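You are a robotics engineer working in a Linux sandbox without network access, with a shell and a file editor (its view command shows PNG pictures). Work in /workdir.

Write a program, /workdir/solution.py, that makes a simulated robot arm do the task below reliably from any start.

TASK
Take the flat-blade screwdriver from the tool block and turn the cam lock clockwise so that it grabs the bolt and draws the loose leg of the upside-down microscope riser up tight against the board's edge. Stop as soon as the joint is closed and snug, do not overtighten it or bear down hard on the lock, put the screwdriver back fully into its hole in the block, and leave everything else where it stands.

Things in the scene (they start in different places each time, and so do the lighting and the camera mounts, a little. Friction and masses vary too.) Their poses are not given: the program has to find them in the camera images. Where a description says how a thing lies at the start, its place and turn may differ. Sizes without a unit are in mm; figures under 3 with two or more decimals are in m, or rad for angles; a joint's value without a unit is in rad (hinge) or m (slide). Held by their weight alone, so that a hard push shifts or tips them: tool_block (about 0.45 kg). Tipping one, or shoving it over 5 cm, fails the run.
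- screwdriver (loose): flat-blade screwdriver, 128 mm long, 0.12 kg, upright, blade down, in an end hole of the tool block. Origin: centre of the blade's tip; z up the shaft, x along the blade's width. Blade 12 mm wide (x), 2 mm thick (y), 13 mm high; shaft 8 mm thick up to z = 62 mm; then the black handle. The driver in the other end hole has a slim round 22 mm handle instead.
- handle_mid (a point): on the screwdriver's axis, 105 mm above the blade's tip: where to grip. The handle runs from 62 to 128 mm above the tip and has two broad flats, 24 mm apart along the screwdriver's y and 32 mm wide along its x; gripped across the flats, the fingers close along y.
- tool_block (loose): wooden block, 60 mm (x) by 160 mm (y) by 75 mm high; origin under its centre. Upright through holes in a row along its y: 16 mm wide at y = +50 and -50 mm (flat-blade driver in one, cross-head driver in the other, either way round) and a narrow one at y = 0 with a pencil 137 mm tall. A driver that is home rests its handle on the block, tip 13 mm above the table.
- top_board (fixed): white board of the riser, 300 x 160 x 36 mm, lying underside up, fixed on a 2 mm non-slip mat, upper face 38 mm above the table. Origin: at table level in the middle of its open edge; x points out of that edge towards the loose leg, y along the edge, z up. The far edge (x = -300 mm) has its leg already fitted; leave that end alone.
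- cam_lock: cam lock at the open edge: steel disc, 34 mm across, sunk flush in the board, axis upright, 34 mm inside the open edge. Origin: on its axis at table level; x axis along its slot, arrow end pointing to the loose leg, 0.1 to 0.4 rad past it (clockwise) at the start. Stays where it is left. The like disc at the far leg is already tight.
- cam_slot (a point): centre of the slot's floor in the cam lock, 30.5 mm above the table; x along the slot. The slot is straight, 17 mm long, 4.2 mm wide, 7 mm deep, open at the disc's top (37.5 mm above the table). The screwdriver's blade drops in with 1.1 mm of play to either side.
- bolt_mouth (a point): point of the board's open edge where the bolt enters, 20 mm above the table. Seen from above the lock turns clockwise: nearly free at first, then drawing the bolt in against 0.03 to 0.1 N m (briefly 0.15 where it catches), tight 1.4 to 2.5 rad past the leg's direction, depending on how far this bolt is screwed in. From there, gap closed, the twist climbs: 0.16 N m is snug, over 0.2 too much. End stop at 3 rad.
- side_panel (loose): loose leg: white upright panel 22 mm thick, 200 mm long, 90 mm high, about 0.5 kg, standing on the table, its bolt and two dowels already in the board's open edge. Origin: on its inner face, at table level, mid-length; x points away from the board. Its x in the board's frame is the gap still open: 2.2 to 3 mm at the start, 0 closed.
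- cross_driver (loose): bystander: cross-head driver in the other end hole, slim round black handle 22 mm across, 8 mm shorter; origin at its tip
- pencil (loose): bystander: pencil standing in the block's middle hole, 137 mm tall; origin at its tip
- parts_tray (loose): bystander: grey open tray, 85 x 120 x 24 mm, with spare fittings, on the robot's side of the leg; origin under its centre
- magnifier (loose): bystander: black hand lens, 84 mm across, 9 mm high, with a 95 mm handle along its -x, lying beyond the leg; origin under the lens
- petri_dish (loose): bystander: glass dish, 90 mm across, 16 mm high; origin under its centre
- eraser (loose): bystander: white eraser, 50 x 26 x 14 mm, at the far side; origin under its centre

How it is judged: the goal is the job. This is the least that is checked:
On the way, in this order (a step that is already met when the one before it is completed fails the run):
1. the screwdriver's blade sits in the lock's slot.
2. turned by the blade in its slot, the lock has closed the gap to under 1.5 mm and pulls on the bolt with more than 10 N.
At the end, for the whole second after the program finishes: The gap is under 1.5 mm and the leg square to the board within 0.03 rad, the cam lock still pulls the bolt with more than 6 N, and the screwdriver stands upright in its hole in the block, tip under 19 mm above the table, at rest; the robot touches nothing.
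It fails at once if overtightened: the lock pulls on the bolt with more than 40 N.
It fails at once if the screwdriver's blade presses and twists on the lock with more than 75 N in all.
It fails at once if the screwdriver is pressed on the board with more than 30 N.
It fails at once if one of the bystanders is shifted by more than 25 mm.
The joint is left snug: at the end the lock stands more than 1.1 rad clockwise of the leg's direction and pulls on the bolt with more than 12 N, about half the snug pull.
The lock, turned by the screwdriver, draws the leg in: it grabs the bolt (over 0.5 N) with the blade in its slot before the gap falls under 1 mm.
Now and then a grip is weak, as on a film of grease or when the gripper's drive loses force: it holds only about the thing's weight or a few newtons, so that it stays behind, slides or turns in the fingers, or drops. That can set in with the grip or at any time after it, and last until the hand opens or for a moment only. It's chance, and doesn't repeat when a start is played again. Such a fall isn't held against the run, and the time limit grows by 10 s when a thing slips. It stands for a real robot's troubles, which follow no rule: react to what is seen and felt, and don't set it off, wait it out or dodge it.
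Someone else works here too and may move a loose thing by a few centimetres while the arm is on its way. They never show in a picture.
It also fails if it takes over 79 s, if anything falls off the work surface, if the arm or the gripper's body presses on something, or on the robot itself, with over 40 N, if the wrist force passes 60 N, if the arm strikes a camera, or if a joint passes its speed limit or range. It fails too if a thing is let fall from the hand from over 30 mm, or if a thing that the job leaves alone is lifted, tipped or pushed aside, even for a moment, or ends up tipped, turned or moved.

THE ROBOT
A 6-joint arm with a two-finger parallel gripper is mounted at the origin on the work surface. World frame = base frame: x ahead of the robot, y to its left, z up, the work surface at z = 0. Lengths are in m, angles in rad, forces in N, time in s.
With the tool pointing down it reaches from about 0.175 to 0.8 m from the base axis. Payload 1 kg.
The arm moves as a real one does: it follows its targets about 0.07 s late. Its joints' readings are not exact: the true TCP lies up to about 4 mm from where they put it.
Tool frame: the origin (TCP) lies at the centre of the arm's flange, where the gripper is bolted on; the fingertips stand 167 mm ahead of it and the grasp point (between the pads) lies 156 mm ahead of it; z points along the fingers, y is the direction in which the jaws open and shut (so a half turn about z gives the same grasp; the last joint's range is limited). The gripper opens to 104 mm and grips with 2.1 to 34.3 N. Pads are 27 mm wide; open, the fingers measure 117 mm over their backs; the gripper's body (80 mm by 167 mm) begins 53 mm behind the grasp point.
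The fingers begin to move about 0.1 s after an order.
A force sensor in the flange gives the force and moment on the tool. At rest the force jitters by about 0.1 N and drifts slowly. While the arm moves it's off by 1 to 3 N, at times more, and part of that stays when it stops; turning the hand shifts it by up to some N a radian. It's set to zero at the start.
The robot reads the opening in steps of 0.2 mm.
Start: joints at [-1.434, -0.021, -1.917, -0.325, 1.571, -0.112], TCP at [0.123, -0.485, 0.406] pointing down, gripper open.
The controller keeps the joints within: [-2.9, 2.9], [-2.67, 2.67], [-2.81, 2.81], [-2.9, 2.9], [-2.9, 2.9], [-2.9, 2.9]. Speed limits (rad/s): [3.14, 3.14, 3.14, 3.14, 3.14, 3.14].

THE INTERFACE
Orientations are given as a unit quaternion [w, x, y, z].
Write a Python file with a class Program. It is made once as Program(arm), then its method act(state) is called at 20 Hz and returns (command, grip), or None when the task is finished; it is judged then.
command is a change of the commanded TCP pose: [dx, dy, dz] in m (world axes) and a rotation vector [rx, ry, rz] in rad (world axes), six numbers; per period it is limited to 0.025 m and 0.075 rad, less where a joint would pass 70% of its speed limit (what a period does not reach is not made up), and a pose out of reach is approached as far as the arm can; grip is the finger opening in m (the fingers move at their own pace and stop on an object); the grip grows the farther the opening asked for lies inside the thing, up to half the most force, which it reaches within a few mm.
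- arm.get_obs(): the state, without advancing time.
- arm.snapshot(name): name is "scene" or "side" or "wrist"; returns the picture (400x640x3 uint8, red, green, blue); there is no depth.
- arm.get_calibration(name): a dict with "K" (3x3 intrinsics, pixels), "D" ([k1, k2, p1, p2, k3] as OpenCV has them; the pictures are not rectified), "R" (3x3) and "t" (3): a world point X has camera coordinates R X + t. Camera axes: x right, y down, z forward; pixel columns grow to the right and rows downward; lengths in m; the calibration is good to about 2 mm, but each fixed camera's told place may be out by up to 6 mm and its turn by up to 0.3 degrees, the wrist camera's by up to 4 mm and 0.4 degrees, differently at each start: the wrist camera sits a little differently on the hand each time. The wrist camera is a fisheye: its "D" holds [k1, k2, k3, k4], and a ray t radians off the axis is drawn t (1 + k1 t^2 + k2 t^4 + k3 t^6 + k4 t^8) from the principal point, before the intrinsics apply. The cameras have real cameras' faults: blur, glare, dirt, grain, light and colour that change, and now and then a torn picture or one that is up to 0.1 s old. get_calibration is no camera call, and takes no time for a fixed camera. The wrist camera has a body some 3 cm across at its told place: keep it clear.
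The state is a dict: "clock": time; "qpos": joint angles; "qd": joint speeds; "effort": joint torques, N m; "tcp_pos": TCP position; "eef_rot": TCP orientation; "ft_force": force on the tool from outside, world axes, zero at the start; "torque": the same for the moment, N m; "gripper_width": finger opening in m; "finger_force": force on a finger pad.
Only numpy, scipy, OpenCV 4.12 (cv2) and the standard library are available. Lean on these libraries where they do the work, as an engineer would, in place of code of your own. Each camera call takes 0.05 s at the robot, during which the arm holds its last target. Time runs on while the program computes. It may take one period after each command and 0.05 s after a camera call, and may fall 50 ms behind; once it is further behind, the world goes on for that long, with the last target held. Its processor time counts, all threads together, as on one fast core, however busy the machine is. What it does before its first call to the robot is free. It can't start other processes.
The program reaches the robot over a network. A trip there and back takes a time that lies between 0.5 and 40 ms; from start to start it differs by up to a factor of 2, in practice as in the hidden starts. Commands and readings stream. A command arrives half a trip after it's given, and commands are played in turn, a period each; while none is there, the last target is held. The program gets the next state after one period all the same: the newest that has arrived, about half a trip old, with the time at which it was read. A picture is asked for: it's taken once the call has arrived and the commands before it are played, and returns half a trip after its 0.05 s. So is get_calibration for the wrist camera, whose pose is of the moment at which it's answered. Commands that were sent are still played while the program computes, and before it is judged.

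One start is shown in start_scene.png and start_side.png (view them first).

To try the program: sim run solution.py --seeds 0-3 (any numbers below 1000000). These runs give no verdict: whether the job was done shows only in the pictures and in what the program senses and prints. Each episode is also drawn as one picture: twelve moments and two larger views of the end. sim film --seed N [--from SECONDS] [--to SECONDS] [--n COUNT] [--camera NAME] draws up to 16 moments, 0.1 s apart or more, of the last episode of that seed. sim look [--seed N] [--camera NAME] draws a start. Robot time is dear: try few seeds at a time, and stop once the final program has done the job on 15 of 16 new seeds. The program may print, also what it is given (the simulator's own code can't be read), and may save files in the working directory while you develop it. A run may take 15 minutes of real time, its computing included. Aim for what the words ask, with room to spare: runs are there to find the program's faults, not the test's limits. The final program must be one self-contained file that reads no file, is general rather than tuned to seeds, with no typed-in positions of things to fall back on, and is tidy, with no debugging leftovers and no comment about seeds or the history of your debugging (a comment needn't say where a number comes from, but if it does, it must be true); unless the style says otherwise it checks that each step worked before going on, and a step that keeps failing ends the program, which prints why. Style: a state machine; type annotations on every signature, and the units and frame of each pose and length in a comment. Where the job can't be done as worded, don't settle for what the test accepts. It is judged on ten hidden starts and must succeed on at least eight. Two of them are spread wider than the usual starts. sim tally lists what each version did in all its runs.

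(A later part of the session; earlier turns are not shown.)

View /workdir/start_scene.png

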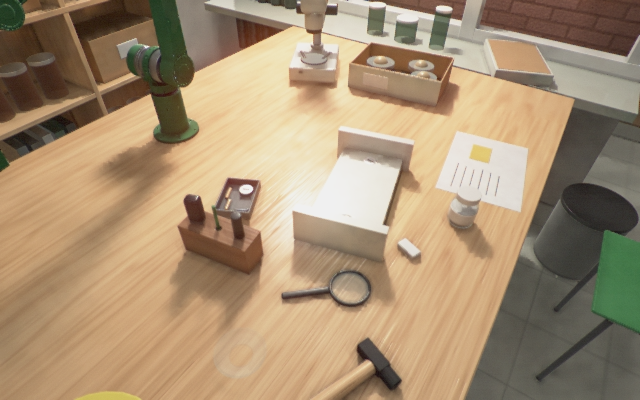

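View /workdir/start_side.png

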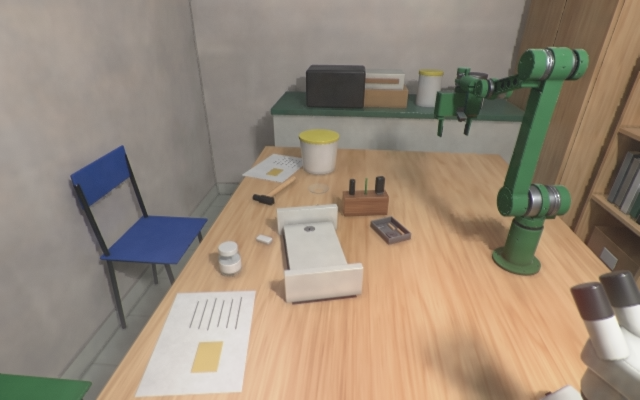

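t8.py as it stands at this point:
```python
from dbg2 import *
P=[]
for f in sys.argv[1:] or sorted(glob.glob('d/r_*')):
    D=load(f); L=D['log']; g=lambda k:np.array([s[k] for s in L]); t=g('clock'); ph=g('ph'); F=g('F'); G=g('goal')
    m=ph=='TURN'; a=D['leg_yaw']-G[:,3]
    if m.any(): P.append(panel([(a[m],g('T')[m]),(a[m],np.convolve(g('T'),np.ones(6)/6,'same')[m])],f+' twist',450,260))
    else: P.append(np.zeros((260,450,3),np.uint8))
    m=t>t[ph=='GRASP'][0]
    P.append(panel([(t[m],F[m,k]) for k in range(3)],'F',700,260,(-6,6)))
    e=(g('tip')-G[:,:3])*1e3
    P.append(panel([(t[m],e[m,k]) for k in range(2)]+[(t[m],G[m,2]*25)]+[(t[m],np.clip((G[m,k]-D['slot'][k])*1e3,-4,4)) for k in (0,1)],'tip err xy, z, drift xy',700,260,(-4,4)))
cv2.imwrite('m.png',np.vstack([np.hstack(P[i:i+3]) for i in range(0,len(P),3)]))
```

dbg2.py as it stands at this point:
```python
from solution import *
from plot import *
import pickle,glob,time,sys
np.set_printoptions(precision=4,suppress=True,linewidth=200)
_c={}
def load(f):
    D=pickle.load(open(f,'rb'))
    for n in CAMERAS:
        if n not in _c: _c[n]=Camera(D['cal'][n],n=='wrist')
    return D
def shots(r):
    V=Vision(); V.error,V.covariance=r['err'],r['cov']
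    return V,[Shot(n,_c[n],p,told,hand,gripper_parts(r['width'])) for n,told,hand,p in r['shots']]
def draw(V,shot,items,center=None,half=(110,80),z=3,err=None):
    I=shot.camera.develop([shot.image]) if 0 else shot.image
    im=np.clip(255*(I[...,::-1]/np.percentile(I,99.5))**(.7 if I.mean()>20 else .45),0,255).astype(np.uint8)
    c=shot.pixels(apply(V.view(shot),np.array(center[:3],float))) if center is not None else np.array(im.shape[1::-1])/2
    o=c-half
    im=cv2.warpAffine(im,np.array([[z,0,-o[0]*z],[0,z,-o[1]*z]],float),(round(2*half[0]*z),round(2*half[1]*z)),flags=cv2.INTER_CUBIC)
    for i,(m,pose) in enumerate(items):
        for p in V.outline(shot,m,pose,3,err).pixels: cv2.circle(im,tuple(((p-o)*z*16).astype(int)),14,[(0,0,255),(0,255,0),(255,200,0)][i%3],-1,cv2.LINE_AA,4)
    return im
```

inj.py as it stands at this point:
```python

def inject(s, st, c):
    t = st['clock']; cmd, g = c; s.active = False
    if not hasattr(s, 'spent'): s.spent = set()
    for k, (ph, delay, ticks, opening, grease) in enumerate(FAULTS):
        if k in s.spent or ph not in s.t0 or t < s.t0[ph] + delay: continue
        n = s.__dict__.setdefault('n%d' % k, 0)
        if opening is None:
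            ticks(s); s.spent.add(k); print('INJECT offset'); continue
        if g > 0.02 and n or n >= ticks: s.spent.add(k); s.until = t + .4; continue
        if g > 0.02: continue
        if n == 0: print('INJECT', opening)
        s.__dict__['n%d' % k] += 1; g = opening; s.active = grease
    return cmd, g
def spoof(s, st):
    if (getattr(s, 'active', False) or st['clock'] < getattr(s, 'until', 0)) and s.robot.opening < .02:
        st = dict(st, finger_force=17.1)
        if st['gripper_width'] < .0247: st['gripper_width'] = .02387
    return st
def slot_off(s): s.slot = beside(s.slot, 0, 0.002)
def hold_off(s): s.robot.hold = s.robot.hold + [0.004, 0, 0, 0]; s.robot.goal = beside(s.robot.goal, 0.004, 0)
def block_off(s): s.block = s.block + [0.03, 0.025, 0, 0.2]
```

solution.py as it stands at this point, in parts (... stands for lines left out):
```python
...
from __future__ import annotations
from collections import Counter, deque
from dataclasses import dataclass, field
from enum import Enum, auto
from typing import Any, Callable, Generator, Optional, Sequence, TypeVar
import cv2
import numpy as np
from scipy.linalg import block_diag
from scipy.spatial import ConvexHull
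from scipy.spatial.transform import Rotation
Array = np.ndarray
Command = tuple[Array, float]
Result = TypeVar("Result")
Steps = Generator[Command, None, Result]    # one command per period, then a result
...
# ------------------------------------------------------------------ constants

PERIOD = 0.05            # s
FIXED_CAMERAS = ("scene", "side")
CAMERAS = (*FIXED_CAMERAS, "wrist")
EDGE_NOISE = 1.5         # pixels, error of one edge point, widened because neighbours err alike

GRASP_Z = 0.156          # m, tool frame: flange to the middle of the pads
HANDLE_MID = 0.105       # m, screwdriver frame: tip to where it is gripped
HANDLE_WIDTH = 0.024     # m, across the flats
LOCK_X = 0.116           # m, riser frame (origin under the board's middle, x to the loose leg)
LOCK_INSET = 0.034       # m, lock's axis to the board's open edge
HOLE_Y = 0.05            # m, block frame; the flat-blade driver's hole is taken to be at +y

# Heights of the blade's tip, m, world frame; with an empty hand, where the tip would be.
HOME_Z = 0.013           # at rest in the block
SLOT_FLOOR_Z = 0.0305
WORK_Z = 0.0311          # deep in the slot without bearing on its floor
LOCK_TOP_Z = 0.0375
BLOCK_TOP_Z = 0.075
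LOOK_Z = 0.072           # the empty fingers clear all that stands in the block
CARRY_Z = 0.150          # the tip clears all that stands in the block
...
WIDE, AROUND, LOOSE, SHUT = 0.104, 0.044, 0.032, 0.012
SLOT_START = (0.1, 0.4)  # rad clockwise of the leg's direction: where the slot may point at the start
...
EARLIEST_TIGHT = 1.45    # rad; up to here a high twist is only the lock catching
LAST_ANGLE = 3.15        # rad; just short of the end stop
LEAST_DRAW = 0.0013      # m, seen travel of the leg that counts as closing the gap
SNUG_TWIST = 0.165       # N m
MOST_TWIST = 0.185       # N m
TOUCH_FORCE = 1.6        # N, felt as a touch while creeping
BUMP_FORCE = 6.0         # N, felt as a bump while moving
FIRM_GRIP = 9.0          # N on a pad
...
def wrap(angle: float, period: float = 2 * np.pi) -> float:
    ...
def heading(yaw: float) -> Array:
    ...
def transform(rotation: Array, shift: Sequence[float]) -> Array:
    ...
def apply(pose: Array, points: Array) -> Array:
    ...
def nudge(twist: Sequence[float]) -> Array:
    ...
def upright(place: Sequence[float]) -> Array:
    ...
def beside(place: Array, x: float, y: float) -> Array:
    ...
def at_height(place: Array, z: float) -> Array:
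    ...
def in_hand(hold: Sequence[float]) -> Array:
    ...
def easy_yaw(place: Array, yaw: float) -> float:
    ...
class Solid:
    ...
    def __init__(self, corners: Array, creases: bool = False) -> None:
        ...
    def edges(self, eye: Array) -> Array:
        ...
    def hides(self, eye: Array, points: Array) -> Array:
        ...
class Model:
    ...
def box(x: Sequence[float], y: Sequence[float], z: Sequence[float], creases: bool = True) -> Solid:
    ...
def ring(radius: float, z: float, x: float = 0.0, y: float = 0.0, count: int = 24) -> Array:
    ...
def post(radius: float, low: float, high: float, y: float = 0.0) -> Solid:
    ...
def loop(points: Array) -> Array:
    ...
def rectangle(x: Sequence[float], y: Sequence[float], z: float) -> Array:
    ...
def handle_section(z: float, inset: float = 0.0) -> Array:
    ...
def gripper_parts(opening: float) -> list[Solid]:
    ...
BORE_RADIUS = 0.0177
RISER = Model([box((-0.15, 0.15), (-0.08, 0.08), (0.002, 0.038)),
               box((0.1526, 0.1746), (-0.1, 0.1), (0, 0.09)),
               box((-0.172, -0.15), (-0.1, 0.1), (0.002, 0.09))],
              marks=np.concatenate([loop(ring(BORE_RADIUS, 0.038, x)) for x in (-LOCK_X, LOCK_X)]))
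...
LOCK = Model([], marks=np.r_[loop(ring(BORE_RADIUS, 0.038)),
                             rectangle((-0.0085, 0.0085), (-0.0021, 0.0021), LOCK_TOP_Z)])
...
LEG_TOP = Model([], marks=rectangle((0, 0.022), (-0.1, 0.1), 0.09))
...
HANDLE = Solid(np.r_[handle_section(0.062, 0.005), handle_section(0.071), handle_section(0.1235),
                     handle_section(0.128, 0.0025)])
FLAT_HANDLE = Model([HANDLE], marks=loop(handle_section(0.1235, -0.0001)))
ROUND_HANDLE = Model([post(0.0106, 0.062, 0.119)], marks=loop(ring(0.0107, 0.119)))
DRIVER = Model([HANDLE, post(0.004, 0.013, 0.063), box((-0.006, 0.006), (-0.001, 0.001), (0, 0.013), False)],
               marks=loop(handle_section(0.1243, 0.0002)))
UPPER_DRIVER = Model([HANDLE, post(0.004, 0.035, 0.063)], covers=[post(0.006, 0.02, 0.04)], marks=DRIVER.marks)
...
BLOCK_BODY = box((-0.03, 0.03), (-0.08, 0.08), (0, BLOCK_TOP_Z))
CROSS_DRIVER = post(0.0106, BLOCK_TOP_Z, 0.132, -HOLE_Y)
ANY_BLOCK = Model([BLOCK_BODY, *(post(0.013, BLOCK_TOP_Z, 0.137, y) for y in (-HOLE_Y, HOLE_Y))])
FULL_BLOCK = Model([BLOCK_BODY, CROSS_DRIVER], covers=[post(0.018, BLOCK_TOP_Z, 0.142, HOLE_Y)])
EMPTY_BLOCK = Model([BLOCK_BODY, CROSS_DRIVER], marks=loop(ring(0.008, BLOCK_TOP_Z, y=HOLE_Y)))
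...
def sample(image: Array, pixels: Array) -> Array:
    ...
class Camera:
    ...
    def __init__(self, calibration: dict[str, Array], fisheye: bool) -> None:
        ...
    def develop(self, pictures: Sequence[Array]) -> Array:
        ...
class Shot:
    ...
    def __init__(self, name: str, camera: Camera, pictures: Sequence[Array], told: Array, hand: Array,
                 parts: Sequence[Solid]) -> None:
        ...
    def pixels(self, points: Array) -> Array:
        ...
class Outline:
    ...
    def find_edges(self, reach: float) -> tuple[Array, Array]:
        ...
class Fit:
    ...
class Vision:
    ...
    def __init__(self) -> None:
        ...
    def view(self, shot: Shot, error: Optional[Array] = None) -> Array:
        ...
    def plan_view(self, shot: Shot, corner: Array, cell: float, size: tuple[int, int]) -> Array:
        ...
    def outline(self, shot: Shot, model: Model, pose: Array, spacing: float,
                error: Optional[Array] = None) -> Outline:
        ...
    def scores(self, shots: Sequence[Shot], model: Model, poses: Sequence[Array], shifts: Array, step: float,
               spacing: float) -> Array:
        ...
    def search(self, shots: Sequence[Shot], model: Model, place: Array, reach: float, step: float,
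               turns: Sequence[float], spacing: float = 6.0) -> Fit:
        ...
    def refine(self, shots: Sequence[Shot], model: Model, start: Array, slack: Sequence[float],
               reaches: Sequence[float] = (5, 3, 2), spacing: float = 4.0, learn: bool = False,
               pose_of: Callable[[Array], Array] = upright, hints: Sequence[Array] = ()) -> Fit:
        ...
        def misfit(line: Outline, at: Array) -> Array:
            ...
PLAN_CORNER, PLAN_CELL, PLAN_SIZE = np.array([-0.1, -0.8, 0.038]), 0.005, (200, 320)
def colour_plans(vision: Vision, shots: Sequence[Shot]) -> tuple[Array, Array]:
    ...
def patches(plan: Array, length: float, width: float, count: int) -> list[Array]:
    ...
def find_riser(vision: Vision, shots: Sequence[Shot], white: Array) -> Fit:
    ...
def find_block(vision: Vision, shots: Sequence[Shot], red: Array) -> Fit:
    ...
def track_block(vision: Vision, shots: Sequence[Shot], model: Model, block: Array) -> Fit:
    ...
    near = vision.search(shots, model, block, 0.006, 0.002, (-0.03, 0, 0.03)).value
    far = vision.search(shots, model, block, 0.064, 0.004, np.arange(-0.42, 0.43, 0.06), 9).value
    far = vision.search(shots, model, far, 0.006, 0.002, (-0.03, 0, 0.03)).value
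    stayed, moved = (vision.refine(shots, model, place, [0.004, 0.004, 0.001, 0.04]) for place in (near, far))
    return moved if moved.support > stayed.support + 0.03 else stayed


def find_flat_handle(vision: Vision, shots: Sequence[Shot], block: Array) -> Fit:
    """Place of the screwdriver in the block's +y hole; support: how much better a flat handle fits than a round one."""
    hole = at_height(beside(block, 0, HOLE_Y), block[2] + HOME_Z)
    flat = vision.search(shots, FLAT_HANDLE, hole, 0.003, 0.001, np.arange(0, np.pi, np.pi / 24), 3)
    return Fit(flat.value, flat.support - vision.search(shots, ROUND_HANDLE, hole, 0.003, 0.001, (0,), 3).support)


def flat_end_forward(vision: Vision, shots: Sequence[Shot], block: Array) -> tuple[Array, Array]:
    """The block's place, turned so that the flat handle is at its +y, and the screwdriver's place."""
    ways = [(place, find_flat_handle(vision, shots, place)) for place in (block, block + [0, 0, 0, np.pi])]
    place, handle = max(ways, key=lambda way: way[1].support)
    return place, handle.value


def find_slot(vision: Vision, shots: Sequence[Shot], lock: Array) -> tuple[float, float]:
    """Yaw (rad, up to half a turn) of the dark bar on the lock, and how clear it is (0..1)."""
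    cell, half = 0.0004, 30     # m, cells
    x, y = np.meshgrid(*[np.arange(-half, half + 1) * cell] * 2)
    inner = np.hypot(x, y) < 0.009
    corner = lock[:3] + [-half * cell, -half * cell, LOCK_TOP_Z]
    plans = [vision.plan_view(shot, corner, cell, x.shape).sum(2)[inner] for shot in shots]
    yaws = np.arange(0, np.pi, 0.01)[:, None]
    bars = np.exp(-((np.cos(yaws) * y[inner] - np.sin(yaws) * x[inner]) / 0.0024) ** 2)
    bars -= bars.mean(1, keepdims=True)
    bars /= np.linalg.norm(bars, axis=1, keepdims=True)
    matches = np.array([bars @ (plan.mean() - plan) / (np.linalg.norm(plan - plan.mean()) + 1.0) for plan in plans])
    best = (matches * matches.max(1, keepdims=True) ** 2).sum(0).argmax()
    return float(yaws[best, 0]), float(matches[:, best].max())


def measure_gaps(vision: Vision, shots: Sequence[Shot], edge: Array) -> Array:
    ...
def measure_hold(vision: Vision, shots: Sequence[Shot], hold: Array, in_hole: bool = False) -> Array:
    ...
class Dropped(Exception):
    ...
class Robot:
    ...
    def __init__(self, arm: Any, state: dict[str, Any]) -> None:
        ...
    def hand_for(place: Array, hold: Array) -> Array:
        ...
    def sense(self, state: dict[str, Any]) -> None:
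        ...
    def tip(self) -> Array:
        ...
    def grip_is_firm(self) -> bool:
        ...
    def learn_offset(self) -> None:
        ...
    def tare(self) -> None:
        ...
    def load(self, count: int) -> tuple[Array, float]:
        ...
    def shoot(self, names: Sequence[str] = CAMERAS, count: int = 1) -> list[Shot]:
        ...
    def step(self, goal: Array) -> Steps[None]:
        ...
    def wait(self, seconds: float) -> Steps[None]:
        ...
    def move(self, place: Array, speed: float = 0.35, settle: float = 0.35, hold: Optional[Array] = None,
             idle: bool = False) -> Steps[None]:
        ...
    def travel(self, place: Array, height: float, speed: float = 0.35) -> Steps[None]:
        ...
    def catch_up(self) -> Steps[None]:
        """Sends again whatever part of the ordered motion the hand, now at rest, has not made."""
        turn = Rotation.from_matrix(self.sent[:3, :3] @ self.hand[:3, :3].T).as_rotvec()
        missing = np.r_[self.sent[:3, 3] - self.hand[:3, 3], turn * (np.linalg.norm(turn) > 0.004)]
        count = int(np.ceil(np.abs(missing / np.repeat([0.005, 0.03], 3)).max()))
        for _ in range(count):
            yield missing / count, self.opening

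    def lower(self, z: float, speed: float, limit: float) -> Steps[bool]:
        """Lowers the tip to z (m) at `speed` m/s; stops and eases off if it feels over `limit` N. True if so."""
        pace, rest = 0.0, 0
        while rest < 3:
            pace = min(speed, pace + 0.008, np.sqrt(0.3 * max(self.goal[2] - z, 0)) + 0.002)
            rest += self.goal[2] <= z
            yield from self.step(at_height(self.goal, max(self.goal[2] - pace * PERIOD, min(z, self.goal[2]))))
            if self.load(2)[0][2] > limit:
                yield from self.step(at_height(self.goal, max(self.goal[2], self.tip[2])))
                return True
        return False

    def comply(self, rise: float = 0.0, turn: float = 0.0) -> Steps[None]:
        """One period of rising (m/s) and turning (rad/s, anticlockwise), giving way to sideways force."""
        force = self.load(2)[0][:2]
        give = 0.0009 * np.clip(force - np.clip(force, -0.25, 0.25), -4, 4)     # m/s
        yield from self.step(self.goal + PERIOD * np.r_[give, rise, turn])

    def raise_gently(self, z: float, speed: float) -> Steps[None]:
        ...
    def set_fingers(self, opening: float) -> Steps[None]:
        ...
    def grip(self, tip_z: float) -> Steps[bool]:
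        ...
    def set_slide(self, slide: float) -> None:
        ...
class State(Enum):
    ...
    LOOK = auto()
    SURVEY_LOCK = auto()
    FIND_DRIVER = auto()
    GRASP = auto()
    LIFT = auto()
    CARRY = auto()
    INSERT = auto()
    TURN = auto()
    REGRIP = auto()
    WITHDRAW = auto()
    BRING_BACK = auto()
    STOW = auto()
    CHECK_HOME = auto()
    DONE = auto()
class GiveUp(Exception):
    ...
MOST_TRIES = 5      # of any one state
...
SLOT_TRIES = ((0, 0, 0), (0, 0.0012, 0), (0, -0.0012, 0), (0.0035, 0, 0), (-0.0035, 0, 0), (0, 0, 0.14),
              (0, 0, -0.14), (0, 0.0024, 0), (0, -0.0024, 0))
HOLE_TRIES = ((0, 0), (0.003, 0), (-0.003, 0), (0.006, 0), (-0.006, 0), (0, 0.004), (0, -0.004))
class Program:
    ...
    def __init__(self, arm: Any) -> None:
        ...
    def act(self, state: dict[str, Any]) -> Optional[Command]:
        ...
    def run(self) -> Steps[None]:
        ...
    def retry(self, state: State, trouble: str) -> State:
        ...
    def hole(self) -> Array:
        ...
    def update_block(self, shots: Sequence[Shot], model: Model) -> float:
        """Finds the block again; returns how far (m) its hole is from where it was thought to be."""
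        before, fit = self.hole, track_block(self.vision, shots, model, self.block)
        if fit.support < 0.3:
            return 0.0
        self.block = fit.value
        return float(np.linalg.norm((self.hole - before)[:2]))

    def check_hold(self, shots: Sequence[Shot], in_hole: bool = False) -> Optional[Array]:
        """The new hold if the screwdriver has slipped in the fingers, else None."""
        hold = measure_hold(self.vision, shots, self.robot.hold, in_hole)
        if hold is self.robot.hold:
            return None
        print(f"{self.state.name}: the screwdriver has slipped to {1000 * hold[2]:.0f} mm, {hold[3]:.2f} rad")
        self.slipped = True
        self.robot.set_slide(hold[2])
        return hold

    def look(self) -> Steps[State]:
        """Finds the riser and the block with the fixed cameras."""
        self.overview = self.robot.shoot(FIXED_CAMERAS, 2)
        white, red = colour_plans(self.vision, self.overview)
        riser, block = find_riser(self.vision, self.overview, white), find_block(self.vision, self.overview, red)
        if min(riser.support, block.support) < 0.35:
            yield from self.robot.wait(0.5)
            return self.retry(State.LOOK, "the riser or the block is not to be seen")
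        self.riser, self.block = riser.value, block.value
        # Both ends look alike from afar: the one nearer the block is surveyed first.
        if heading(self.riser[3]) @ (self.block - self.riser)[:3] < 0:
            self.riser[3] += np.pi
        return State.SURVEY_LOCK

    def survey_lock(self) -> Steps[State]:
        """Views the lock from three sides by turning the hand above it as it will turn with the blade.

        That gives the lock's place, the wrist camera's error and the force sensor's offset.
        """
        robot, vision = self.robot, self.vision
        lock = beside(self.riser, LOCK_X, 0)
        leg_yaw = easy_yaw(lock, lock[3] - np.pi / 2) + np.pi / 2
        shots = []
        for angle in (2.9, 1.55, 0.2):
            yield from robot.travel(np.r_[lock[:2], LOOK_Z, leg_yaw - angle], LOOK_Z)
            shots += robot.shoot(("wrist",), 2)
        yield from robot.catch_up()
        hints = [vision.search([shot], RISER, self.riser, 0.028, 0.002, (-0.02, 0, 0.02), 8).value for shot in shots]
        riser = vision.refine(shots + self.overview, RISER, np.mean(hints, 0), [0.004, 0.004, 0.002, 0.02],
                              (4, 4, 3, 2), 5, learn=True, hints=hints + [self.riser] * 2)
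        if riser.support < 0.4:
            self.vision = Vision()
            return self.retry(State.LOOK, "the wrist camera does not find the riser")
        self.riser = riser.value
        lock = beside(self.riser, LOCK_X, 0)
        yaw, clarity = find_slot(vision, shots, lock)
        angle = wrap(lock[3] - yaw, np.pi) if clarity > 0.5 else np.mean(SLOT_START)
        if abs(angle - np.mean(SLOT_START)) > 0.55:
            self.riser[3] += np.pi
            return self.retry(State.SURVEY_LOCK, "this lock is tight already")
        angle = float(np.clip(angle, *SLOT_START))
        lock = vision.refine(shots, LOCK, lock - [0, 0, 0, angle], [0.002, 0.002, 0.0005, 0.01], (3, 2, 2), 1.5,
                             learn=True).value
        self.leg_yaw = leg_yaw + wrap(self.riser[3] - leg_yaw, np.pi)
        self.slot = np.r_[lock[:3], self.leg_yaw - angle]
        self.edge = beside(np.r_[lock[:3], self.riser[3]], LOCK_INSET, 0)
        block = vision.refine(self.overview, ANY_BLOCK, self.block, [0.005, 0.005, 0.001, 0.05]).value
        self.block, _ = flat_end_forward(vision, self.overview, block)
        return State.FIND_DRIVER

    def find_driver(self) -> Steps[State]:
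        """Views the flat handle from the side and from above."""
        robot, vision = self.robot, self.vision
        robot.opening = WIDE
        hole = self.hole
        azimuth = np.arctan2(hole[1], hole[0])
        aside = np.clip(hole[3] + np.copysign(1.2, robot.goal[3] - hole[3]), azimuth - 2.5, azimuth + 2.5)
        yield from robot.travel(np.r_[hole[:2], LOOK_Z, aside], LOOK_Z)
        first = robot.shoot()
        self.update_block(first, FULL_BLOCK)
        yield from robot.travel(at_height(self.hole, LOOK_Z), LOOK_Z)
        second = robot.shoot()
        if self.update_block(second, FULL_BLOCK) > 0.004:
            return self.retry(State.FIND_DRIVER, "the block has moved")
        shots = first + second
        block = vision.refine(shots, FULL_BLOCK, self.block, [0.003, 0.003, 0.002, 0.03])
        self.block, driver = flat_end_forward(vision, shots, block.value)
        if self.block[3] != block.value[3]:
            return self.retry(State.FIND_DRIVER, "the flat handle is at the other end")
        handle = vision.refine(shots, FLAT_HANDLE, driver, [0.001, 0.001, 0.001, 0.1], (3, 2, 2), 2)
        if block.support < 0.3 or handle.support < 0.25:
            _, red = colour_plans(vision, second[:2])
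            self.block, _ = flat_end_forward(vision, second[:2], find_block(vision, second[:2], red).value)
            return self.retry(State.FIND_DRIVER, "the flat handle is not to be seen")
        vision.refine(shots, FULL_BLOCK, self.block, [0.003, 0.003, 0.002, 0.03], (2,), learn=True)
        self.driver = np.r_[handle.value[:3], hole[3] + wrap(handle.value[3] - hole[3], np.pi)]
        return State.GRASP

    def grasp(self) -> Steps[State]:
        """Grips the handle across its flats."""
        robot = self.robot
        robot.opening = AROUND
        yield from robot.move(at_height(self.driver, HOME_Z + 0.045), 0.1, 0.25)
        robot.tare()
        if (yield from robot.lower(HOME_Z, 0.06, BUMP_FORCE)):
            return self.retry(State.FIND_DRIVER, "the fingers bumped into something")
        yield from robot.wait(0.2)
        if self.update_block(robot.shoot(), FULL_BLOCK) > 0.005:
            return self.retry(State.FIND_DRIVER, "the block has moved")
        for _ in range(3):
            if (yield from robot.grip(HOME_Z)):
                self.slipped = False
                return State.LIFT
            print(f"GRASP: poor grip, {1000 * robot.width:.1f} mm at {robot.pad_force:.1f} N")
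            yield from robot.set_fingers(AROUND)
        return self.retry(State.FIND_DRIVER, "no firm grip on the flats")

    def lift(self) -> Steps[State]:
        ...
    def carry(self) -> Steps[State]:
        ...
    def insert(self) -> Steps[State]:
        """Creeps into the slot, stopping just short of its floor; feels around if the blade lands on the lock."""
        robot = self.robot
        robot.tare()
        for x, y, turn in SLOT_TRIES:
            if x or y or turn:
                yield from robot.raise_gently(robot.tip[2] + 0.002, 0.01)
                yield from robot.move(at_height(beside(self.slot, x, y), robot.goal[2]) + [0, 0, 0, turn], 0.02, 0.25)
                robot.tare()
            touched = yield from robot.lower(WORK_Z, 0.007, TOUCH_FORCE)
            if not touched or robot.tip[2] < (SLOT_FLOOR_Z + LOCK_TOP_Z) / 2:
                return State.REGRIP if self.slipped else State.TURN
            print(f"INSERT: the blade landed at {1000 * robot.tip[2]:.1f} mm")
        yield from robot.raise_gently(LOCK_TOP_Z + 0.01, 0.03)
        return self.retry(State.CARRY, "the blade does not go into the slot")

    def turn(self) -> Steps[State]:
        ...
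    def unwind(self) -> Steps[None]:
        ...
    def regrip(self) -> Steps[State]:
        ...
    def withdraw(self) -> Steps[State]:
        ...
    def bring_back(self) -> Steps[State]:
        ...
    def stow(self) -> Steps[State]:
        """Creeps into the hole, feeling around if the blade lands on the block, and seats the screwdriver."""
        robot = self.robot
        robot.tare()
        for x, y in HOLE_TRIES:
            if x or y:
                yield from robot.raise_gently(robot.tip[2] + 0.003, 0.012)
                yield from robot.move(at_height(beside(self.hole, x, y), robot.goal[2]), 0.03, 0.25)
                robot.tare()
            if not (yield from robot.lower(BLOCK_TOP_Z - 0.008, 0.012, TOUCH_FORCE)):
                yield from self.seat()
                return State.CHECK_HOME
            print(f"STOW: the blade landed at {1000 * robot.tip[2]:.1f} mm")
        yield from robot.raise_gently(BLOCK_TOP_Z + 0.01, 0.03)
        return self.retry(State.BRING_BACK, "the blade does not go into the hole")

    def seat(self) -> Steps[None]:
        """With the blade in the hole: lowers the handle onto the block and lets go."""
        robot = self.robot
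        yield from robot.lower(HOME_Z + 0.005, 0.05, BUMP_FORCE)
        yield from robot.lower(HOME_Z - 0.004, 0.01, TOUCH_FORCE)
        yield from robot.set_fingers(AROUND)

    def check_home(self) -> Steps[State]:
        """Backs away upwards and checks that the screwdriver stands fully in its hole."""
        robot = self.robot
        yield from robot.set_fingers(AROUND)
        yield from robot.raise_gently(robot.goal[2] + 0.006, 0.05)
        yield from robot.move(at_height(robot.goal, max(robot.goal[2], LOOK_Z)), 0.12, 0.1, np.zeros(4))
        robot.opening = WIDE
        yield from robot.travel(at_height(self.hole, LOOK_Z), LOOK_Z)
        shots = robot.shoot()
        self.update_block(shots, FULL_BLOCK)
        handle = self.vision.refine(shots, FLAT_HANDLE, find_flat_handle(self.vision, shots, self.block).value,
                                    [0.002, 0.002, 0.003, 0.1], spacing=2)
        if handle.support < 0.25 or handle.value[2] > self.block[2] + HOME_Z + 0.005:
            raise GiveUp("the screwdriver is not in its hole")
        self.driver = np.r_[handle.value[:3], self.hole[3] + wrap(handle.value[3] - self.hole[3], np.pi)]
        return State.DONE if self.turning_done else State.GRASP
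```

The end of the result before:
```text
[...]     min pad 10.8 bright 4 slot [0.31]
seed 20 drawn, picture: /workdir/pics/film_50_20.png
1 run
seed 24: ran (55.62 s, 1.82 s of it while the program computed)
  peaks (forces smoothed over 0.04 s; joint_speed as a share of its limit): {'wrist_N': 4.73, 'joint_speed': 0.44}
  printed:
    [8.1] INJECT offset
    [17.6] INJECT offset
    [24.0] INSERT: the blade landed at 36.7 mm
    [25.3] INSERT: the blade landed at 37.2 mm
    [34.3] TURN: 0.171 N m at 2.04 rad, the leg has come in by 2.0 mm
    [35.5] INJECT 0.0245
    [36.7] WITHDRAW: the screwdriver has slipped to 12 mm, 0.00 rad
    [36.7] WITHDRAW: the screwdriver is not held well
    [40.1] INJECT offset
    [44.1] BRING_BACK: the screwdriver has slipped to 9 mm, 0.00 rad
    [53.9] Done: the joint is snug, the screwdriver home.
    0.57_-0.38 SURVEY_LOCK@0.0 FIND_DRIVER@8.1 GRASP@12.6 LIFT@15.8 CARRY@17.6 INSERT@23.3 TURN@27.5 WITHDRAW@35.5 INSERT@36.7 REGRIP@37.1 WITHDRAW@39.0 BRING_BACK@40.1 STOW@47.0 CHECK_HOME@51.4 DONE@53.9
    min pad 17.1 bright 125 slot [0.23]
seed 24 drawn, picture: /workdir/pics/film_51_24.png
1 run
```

```bash
cd /workdir; python3 t8.py d/r_0.57_-0.38.pkl d/r_0.64_-0.25.pkl; sim film --seed 22 --from 17.8 --to 19.3 --n 12; sim film --seed 24 --from 35.5 --to 51 --n 16 --camera wrist
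```

View /workdir/m.png

View /workdir/pics/film_49_22.png

```text
picture: /workdir/pics/part_0_22.png
picture: /workdir/pics/part_1_24.png
```

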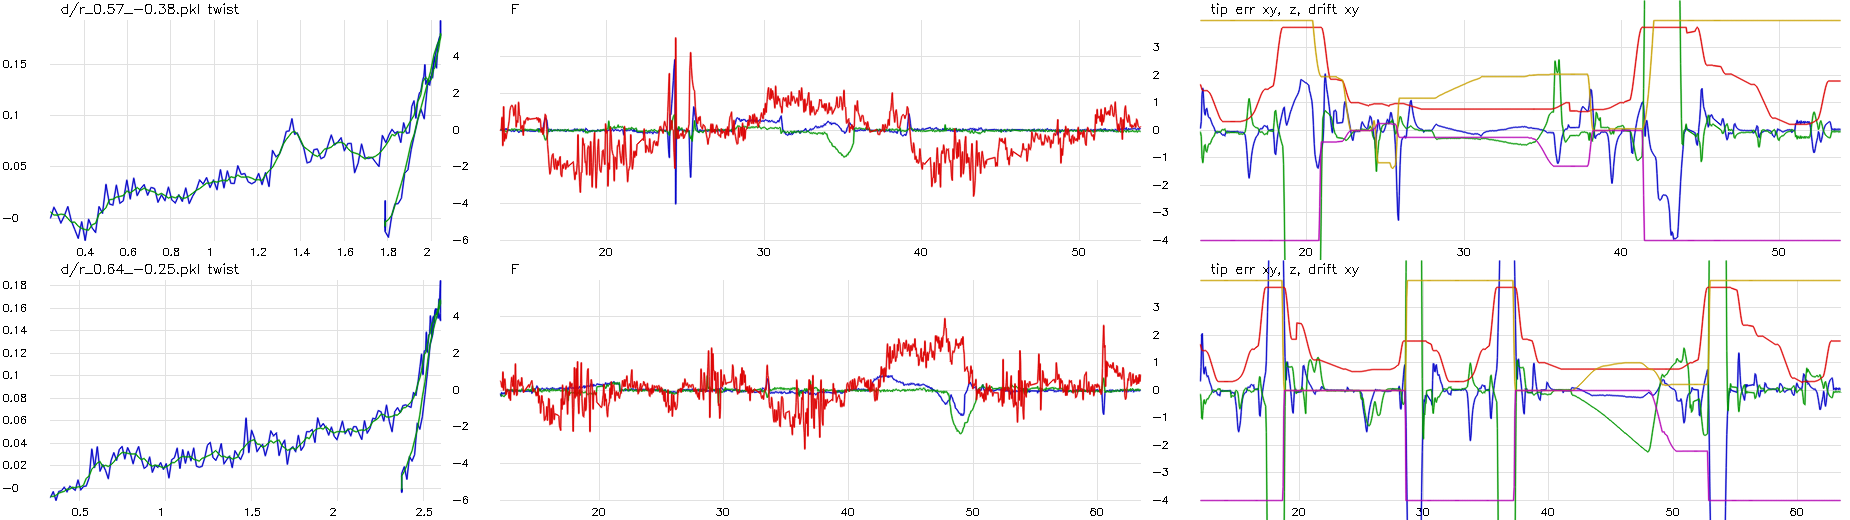

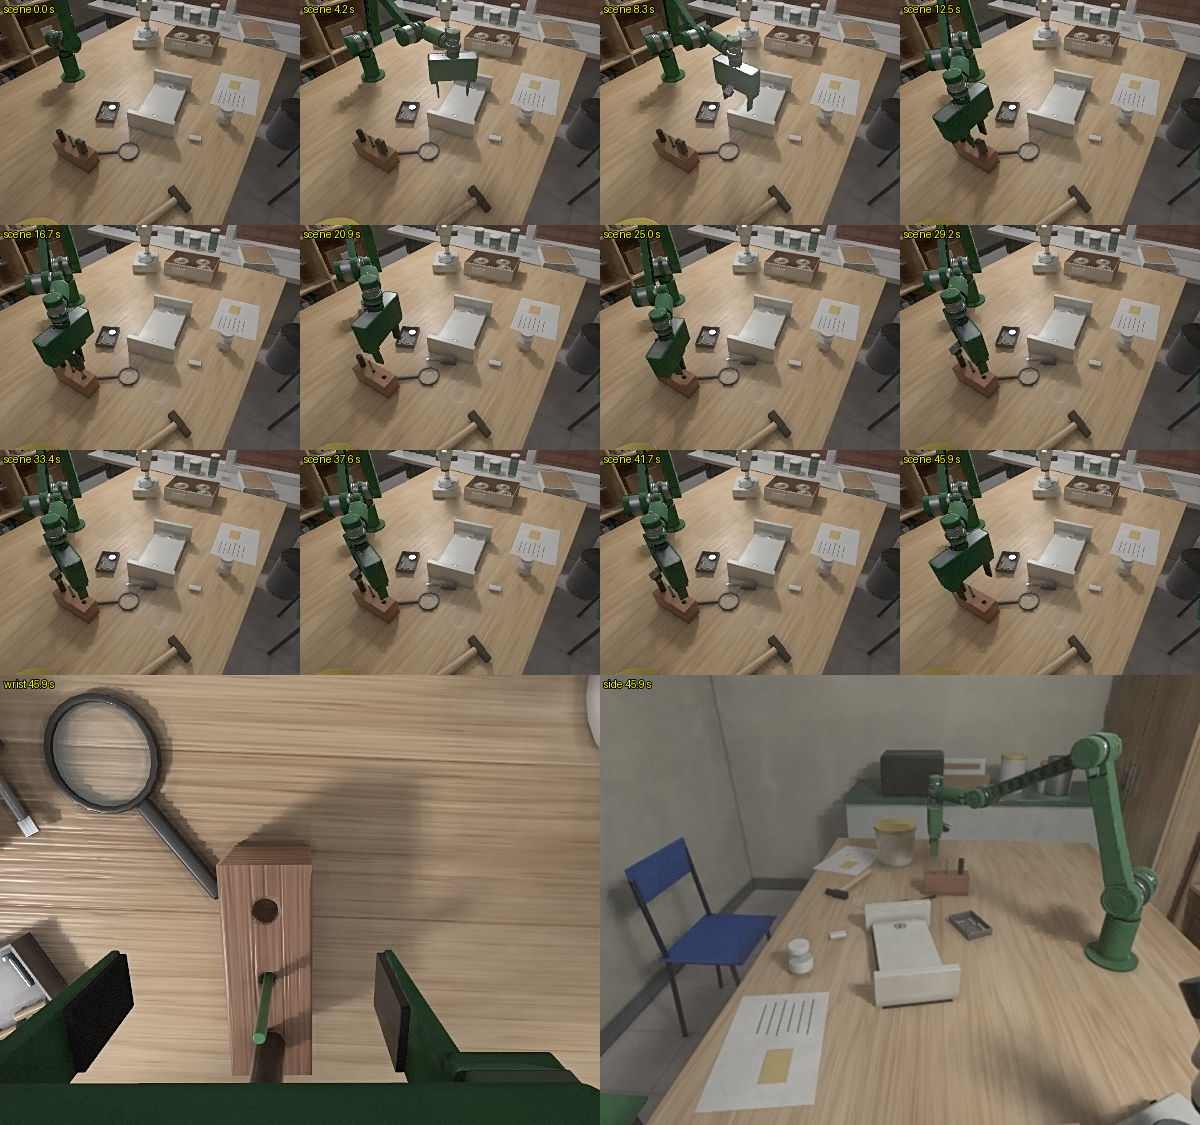

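View /workdir/pics/part_1_24.png

```bash
cd /workdir; cat > t12.py <<'E'
from dbg2 import *
from multiprocessing import Pool
def job(f):
    D=load(f); o=[]
    for r in D['raw']:
        if r['ph'] in('CHECK_HOME','FIND_DRIVER'):
            V,S=shots(r); b=track_block(V,S,FULL_BLOCK,r['block']).value
            h=V.refine(S,FLAT_HANDLE,find_flat_handle(V,S,b).value,[.002,.002,.003,.1],spacing=2)
            hole=at_height(beside(b,0,HOLE_Y),b[2]+HOME_Z)
            sc=V.search(S,FLAT_HANDLE,hole,0.003,0.001,np.arange(0,np.pi,np.pi/24),3).support
            E=V.search(S,Model([],marks=loop(ring(.008,.062))),hole,.001,.001,(0,),1).support
            o.append(f"{r['ph'][:2]} {h.support:.2f} {sc:.2f} {E:.2f} z{(h.value[2]-b[2])*1e3:.0f} |")
    return f+' '+' '.join(o)
for x in Pool(4).map(job,sorted(glob.glob('d/r_*'))): print(x)
E
export OMP_NUM_THREADS=1 OPENBLAS_NUM_THREADS=1; python3 t12.py
```

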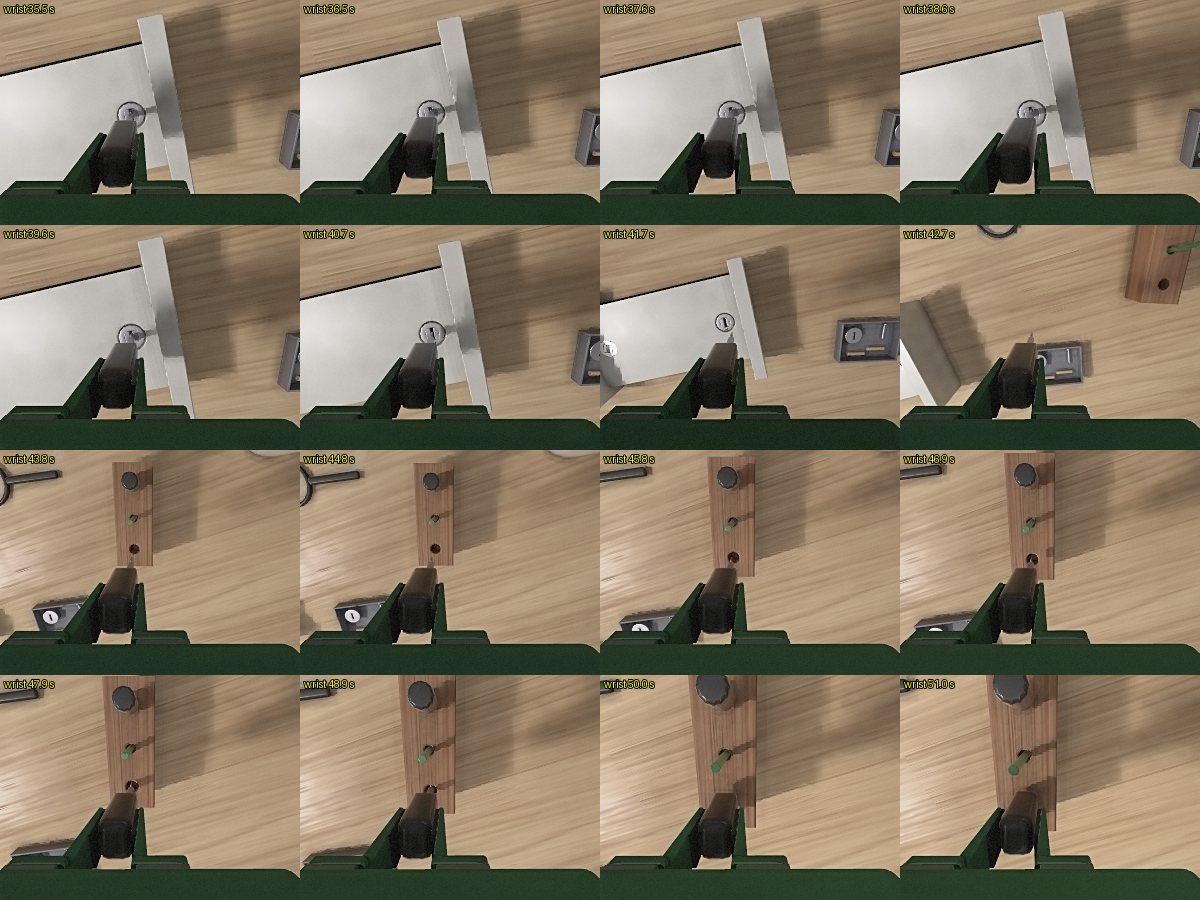

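```text
d/r_0.42_-0.30.pkl FI 0.69 0.58 0.19 z11 | FI 0.74 0.56 0.16 z11 | CH 0.71 0.55 0.18 z12 |
d/r_0.44_-0.22.pkl FI 0.41 0.49 0.15 z13 | FI 0.53 0.50 0.13 z13 | CH 0.54 0.52 0.14 z13 |
d/r_0.45_-0.26.pkl FI 0.69 0.65 0.22 z9 | FI 0.69 0.59 0.21 z9 | CH 0.70 0.63 0.26 z9 |
d/r_0.45_-0.37.pkl FI 0.56 0.58 0.14 z16 | FI 0.61 0.55 0.17 z17 | CH 0.32 0.12 0.64 z12 | FI 0.26 0.13 0.48 z15 | FI 0.25 0.12 0.63 z9 | FI 0.26 0.15 0.46 z13 | FI 0.31 0.12 0.63 z14 | FI 0.24 0.13 0.47 z12 | FI 0.29 0.12 0.63 z12 | FI 0.28 0.12 0.44 z12 | FI 0.34 0.12 0.63 z14 |
d/r_0.47_-0.33.pkl FI 0.67 0.59 0.28 z8 | FI 0.79 0.58 0.19 z7 | CH 0.82 0.59 0.25 z8 | FI 0.65 0.57 0.25 z8 | FI 0.79 0.59 0.23 z9 | CH 0.71 0.60 0.19 z9 |
d/r_0.50_-0.36.pkl FI 0.68 0.54 0.20 z10 | FI 0.71 0.53 0.16 z10 | CH 0.64 0.54 0.23 z10 |
d/r_0.51_-0.27.pkl FI 0.70 0.57 0.15 z10 | FI 0.75 0.57 0.17 z10 | CH 0.73 0.59 0.24 z9 |
d/r_0.54_-0.34.pkl FI 0.66 0.60 0.15 z15 | FI 0.71 0.59 0.17 z15 | CH 0.65 0.56 0.14 z16 |
d/r_0.57_-0.38.pkl FI 0.75 0.61 0.18 z10 | FI 0.83 0.61 0.19 z11 | CH 0.74 0.65 0.23 z12 |
d/r_0.58_-0.26.pkl FI 0.66 0.64 0.20 z12 | FI 0.77 0.65 0.18 z16 | CH 0.67 0.65 0.16 z15 |
d/r_0.60_-0.30.pkl FI 0.64 0.59 0.21 z9 | FI 0.77 0.57 0.21 z11 | CH 0.74 0.61 0.19 z12 |
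d/r_0.64_-0.25.pkl FI 0.66 0.63 0.21 z13 | FI 0.65 0.63 0.18 z15 | CH 0.62 0.63 0.19 z17 | CH 0.68 0.66 0.21 z17 |
```

```bash
cd /workdir; python3 - <<'E'
s=open('solution.py').read()
def rep(a,b):
    global s
    assert s.count(a)==1,(s.count(a),a)
    s=s.replace(a,b)
i=s.index("def find_flat_handle"); j=s.index("def find_slot")
s=s[:i]+'''def find_handle(vision: Vision, shots: Sequence[Shot], block: Array, flat: bool = True) -> Fit:
    """Best place for a driver with the flat, or the round, handle at home in the block's +y hole."""
    hole = at_height(beside(block, 0, HOLE_Y), block[2] + HOME_Z)
    model, turns = (FLAT_HANDLE, np.arange(0, np.pi, np.pi / 24)) if flat else (ROUND_HANDLE, (0,))
    return vision.search(shots, model, hole, 0.003, 0.001, turns, 3)


def flat_end_forward(vision: Vision, shots: Sequence[Shot], block: Array) -> Array:
    """The block's place, given a half turn if need be, so that the flat handle is at its +y."""
    return max((block, block + [0, 0, 0, np.pi]), key=lambda place: (
        find_handle(vision, shots, place).support - find_handle(vision, shots, place, flat=False).support))


'''+s[j:]
rep("self.block, _ = flat_end_forward(vision, self.overview, block)","self.block = flat_end_forward(vision, self.overview, block)")
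i=s.index("        block = vision.refine(shots, FULL_BLOCK, self.block, [0.003"); j=s.index("    def grasp(self)")
s=s[:i]+'''        block = vision.refine(shots, FULL_BLOCK, self.block, [0.003, 0.003, 0.002, 0.03])
        if block.support > LEAST_SUPPORT:
            self.block = vision.refine(shots, FULL_BLOCK, block.value, [0.003, 0.003, 0.002, 0.03], (2,),
                                       learn=True).value
            if flat_end_forward(vision, shots, self.block) is self.block and self.update_driver(shots):
                return State.GRASP
        _, red = colour_plans(vision, second[:2])
        self.block = flat_end_forward(vision, second, find_block(vision, second[:2], red).value)
        return self.retry(State.FIND_DRIVER, "the flat handle is not where it was expected")

'''+s[j:]
rep('''        if fit.support < 0.3:
            return 0.0
''','''        if fit.support < LEAST_SUPPORT:
            return 0.0
''')
rep('''    def check_hold(self''','''    def update_driver(self, shots: Sequence[Shot]) -> bool:
        """Finds the screwdriver's exact place in its hole; False if it is not at home."""
        found = find_handle(self.vision, shots, self.block)
        if found.support < LEAST_SUPPORT:
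            return False
        place = self.vision.refine(shots, FLAT_HANDLE, found.value, [0.001, 0.001, 0.001, 0.1], (3, 2, 2), 2).value
        self.driver = np.r_[place[:3], self.hole[3] + wrap(place[3] - self.hole[3], np.pi)]
        return True

    def check_hold(self''')
rep("min(riser.support, block.support) < 0.35","min(riser.support, block.support) < LEAST_SUPPORT")
rep("if riser.support < 0.4:","if riser.support < LEAST_SUPPORT:")
rep('''
GRASP_Z = 0.156''','''LEAST_SUPPORT = 0.3      # share of a model's edges that must be seen for a thing to count as found

GRASP_Z = 0.156''')
i=s.index("        handle = self.vision.refine(shots, FLAT_HANDLE, find_flat_handle")
s=s[:i]+'''        if not self.update_driver(shots):
            raise GiveUp("the screwdriver is neither in the hand nor at home in its hole")
        return State.DONE if self.turning_done else State.GRASP
'''
i=s.index("    def lower(self"); j=s.index("    def comply(")
s=s[:i]+'''    def lower(self, z: float, speed: float, limit: float) -> Steps[bool]:
        """Lowers the tip to z (m) at `speed` m/s; stops and eases off if it feels over `limit` N. True if so."""
        pace, rest = 0.0, 0
        while rest < 3:
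            left = max(self.goal[2] - z, 0.0)
            pace = min(speed, pace + 0.008, np.sqrt(0.3 * left), left / PERIOD)
            rest += left < 1e-5
            yield from self.comply(-pace)
            if self.load(2)[0][2] > limit:
                yield from self.step(at_height(self.goal, max(self.goal[2], self.tip[2])))
                return True
        return False

'''+s[j:]
rep('''                yield from robot.raise_gently(robot.tip[2] + 0.002, 0.01)
''','''                yield from robot.raise_gently(robot.tip[2] + 0.003, 0.008)
                yield from robot.wait(0.15)
''')
rep('''                yield from robot.raise_gently(robot.tip[2] + 0.003, 0.012)
''','''                yield from robot.raise_gently(max(robot.tip[2], BLOCK_TOP_Z) + 0.003, 0.03)
                yield from robot.wait(0.15)
''')
rep('''            if not (yield from robot.lower(BLOCK_TOP_Z - 0.008, 0.012, TOUCH_FORCE)):
                yield from self.seat()
                return State.CHECK_HOME
''','''            touched = yield from robot.lower(BLOCK_TOP_Z - (0.014 if self.slipped else 0.008), 0.012, TOUCH_FORCE)
            if not touched and (yield from self.seat()):
                return State.CHECK_HOME
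''')
i=s.index("    def seat(self"); j=s.index("    def check_home")
s=s[:i]+'''    def seat(self) -> Steps[bool]:
        """With the blade in the hole, lowers the handle onto the block. False if it sticks well above."""
        robot = self.robot
        doubt = 0.010 if self.slipped else 0.005    # m, how far the tip's height may be off
        if not (yield from robot.lower(HOME_Z + doubt, 0.05, BUMP_FORCE)):
            yield from robot.lower(HOME_Z - doubt, 0.01, TOUCH_FORCE)
        return robot.tip[2] < (HOME_Z + BLOCK_TOP_Z) / 2

'''+s[j:]
rep('"""Backs away upwards and checks','"""Lets go, backs away upwards and checks')
open('solution.py','w').write(s)
E
mk(){ (cat solution.py wrap.py inj.py; echo "FAULTS=$2") > dev_$1.py; }
mk A "[('LIFT',0,9999,0.02397,True)]"
mk B "[('CARRY',1.5,1,0.0243,True),('BRING_BACK',2,1,0.0243,True)]"
mk C "[('LIFT',0,24,0.0245,True),('TURN',5,9999,0.02399,False)]"
sed -i 's/0.004, 0, 0, 0\]; s.robot.goal = beside(s.robot.goal, 0.004/-0.004, 0, 0, 0]; s.robot.goal = beside(s.robot.goal, -0.004/' inj.py
mk D "[('STOW',0,lambda s:(setattr(s,'block',beside(s.block,0,.004)),setattr(s.robot,'goal',at_height(s.hole,s.robot.goal[2]))),None,0),('LIFT',0.2,8,0.0245,True)]"
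(sim run dev_A.py --seeds 23 > oA; sim run dev_B.py --seeds 22 > oB; sim run dev_C.py --seeds 20 > oC; sim run dev_D.py --seeds 21 > oD); cat oA oB oC oD
```

```text
seed 23: ran (45.49 s, 1.68 s of it while the program computed)
  peaks (forces smoothed over 0.04 s; joint_speed as a share of its limit): {'wrist_N': 1.93, 'joint_speed': 0.44}
  printed:
    [14.5] INJECT 0.02397
    [30.1] TURN: 0.167 N m at 2.26 rad, the leg has come in by 2.2 mm
    [43.8] Done: the joint is snug, the screwdriver home.
    0.51_-0.27 SURVEY_LOCK@0.0 FIND_DRIVER@7.6 GRASP@11.2 LIFT@14.5 CARRY@16.3 INSERT@21.2 TURN@22.7 WITHDRAW@31.4 BRING_BACK@32.6 STOW@38.0 CHECK_HOME@41.2 DONE@43.8
    min pad 17.1 bright 157 slot [0.28]
seed 23 drawn, picture: /workdir/pics/film_52_23.png
1 run
seed 22: ran (45.85 s, 1.75 s of it while the program computed)
  peaks (forces smoothed over 0.04 s; joint_speed as a share of its limit): {'wrist_N': 3.58, 'joint_speed': 0.44}
  printed:
    [17.9] INJECT 0.0243
    [30.0] TURN: 0.167 N m at 2.21 rad, the leg has come in by 2.0 mm
    [34.5] INJECT 0.0243
    [44.1] Done: the joint is snug, the screwdriver home.
    0.45_-0.37 SURVEY_LOCK@0.0 FIND_DRIVER@7.7 GRASP@11.5 LIFT@14.6 CARRY@16.4 INSERT@21.2 TURN@22.8 WITHDRAW@31.3 BRING_BACK@32.5 STOW@38.3 CHECK_HOME@41.6 DONE@44.1
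    min pad 17.1 bright 4 slot [0.21]
seed 22 drawn, picture: /workdir/pics/film_53_22.png
1 run
seed 20: ran (56.25 s, 1.99 s of it while the program computed)
  peaks (forces smoothed over 0.04 s; joint_speed as a share of its limit): {'wrist_N': 7.76, 'joint_speed': 0.44}
  printed:
    [14.6] INJECT 0.0245
    [16.2] LIFT: the screwdriver slipped out of the fingers
    [34.3] INJECT 0.02399
    [35.2] TURN: the handle gives in the fingers
    [40.7] TURN: 0.167 N m at 2.62 rad, the leg has come in by 2.1 mm
    [54.5] Done: the joint is snug, the screwdriver home.
    0.64_-0.25 SURVEY_LOCK@0.0 FIND_DRIVER@7.7 GRASP@11.3 LIFT@14.6 CHECK_HOME@16.2 GRASP@18.3 LIFT@21.3 CARRY@23.1 INSERT@27.8 TURN@29.3 REGRIP@35.2 TURN@37.0 WITHDRAW@42.0 BRING_BACK@43.1 STOW@48.8 CHECK_HOME@52.0 DONE@54.5
    min pad 0.1 bright 4 slot [0.31]
seed 20 drawn, picture: /workdir/pics/film_54_20.png
1 run
seed 21: ran (59.2 s, 2.03 s of it while the program computed)
  peaks (forces smoothed over 0.04 s; joint_speed as a share of its limit): {'wrist_N': 5.11, 'joint_speed': 0.46}
  printed:
    [14.6] INJECT 0.0245
    [16.1] LIFT: the screwdriver has slipped to 7 mm, 0.00 rad
    [18.6] LIFT: the grip is weak
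    [42.2] TURN: 0.166 N m at 2.71 rad, the leg has come in by 2.4 mm
    [50.1] INJECT offset
    [50.7] STOW: the blade landed at 74.7 mm
    [57.5] Done: the joint is snug, the screwdriver home.
    0.58_-0.26 SURVEY_LOCK@0.0 FIND_DRIVER@7.5 GRASP@11.0 LIFT@14.4 CHECK_HOME@18.6 GRASP@21.3 LIFT@24.5 CARRY@26.2 INSERT@31.4 TURN@32.9 WITHDRAW@43.6 BRING_BACK@44.8 STOW@50.1 CHECK_HOME@54.9 DONE@57.5
    min pad 17.1 bright 4 slot [0.18]
seed 21 drawn, picture: /workdir/pics/film_55_21.png
1 run
```

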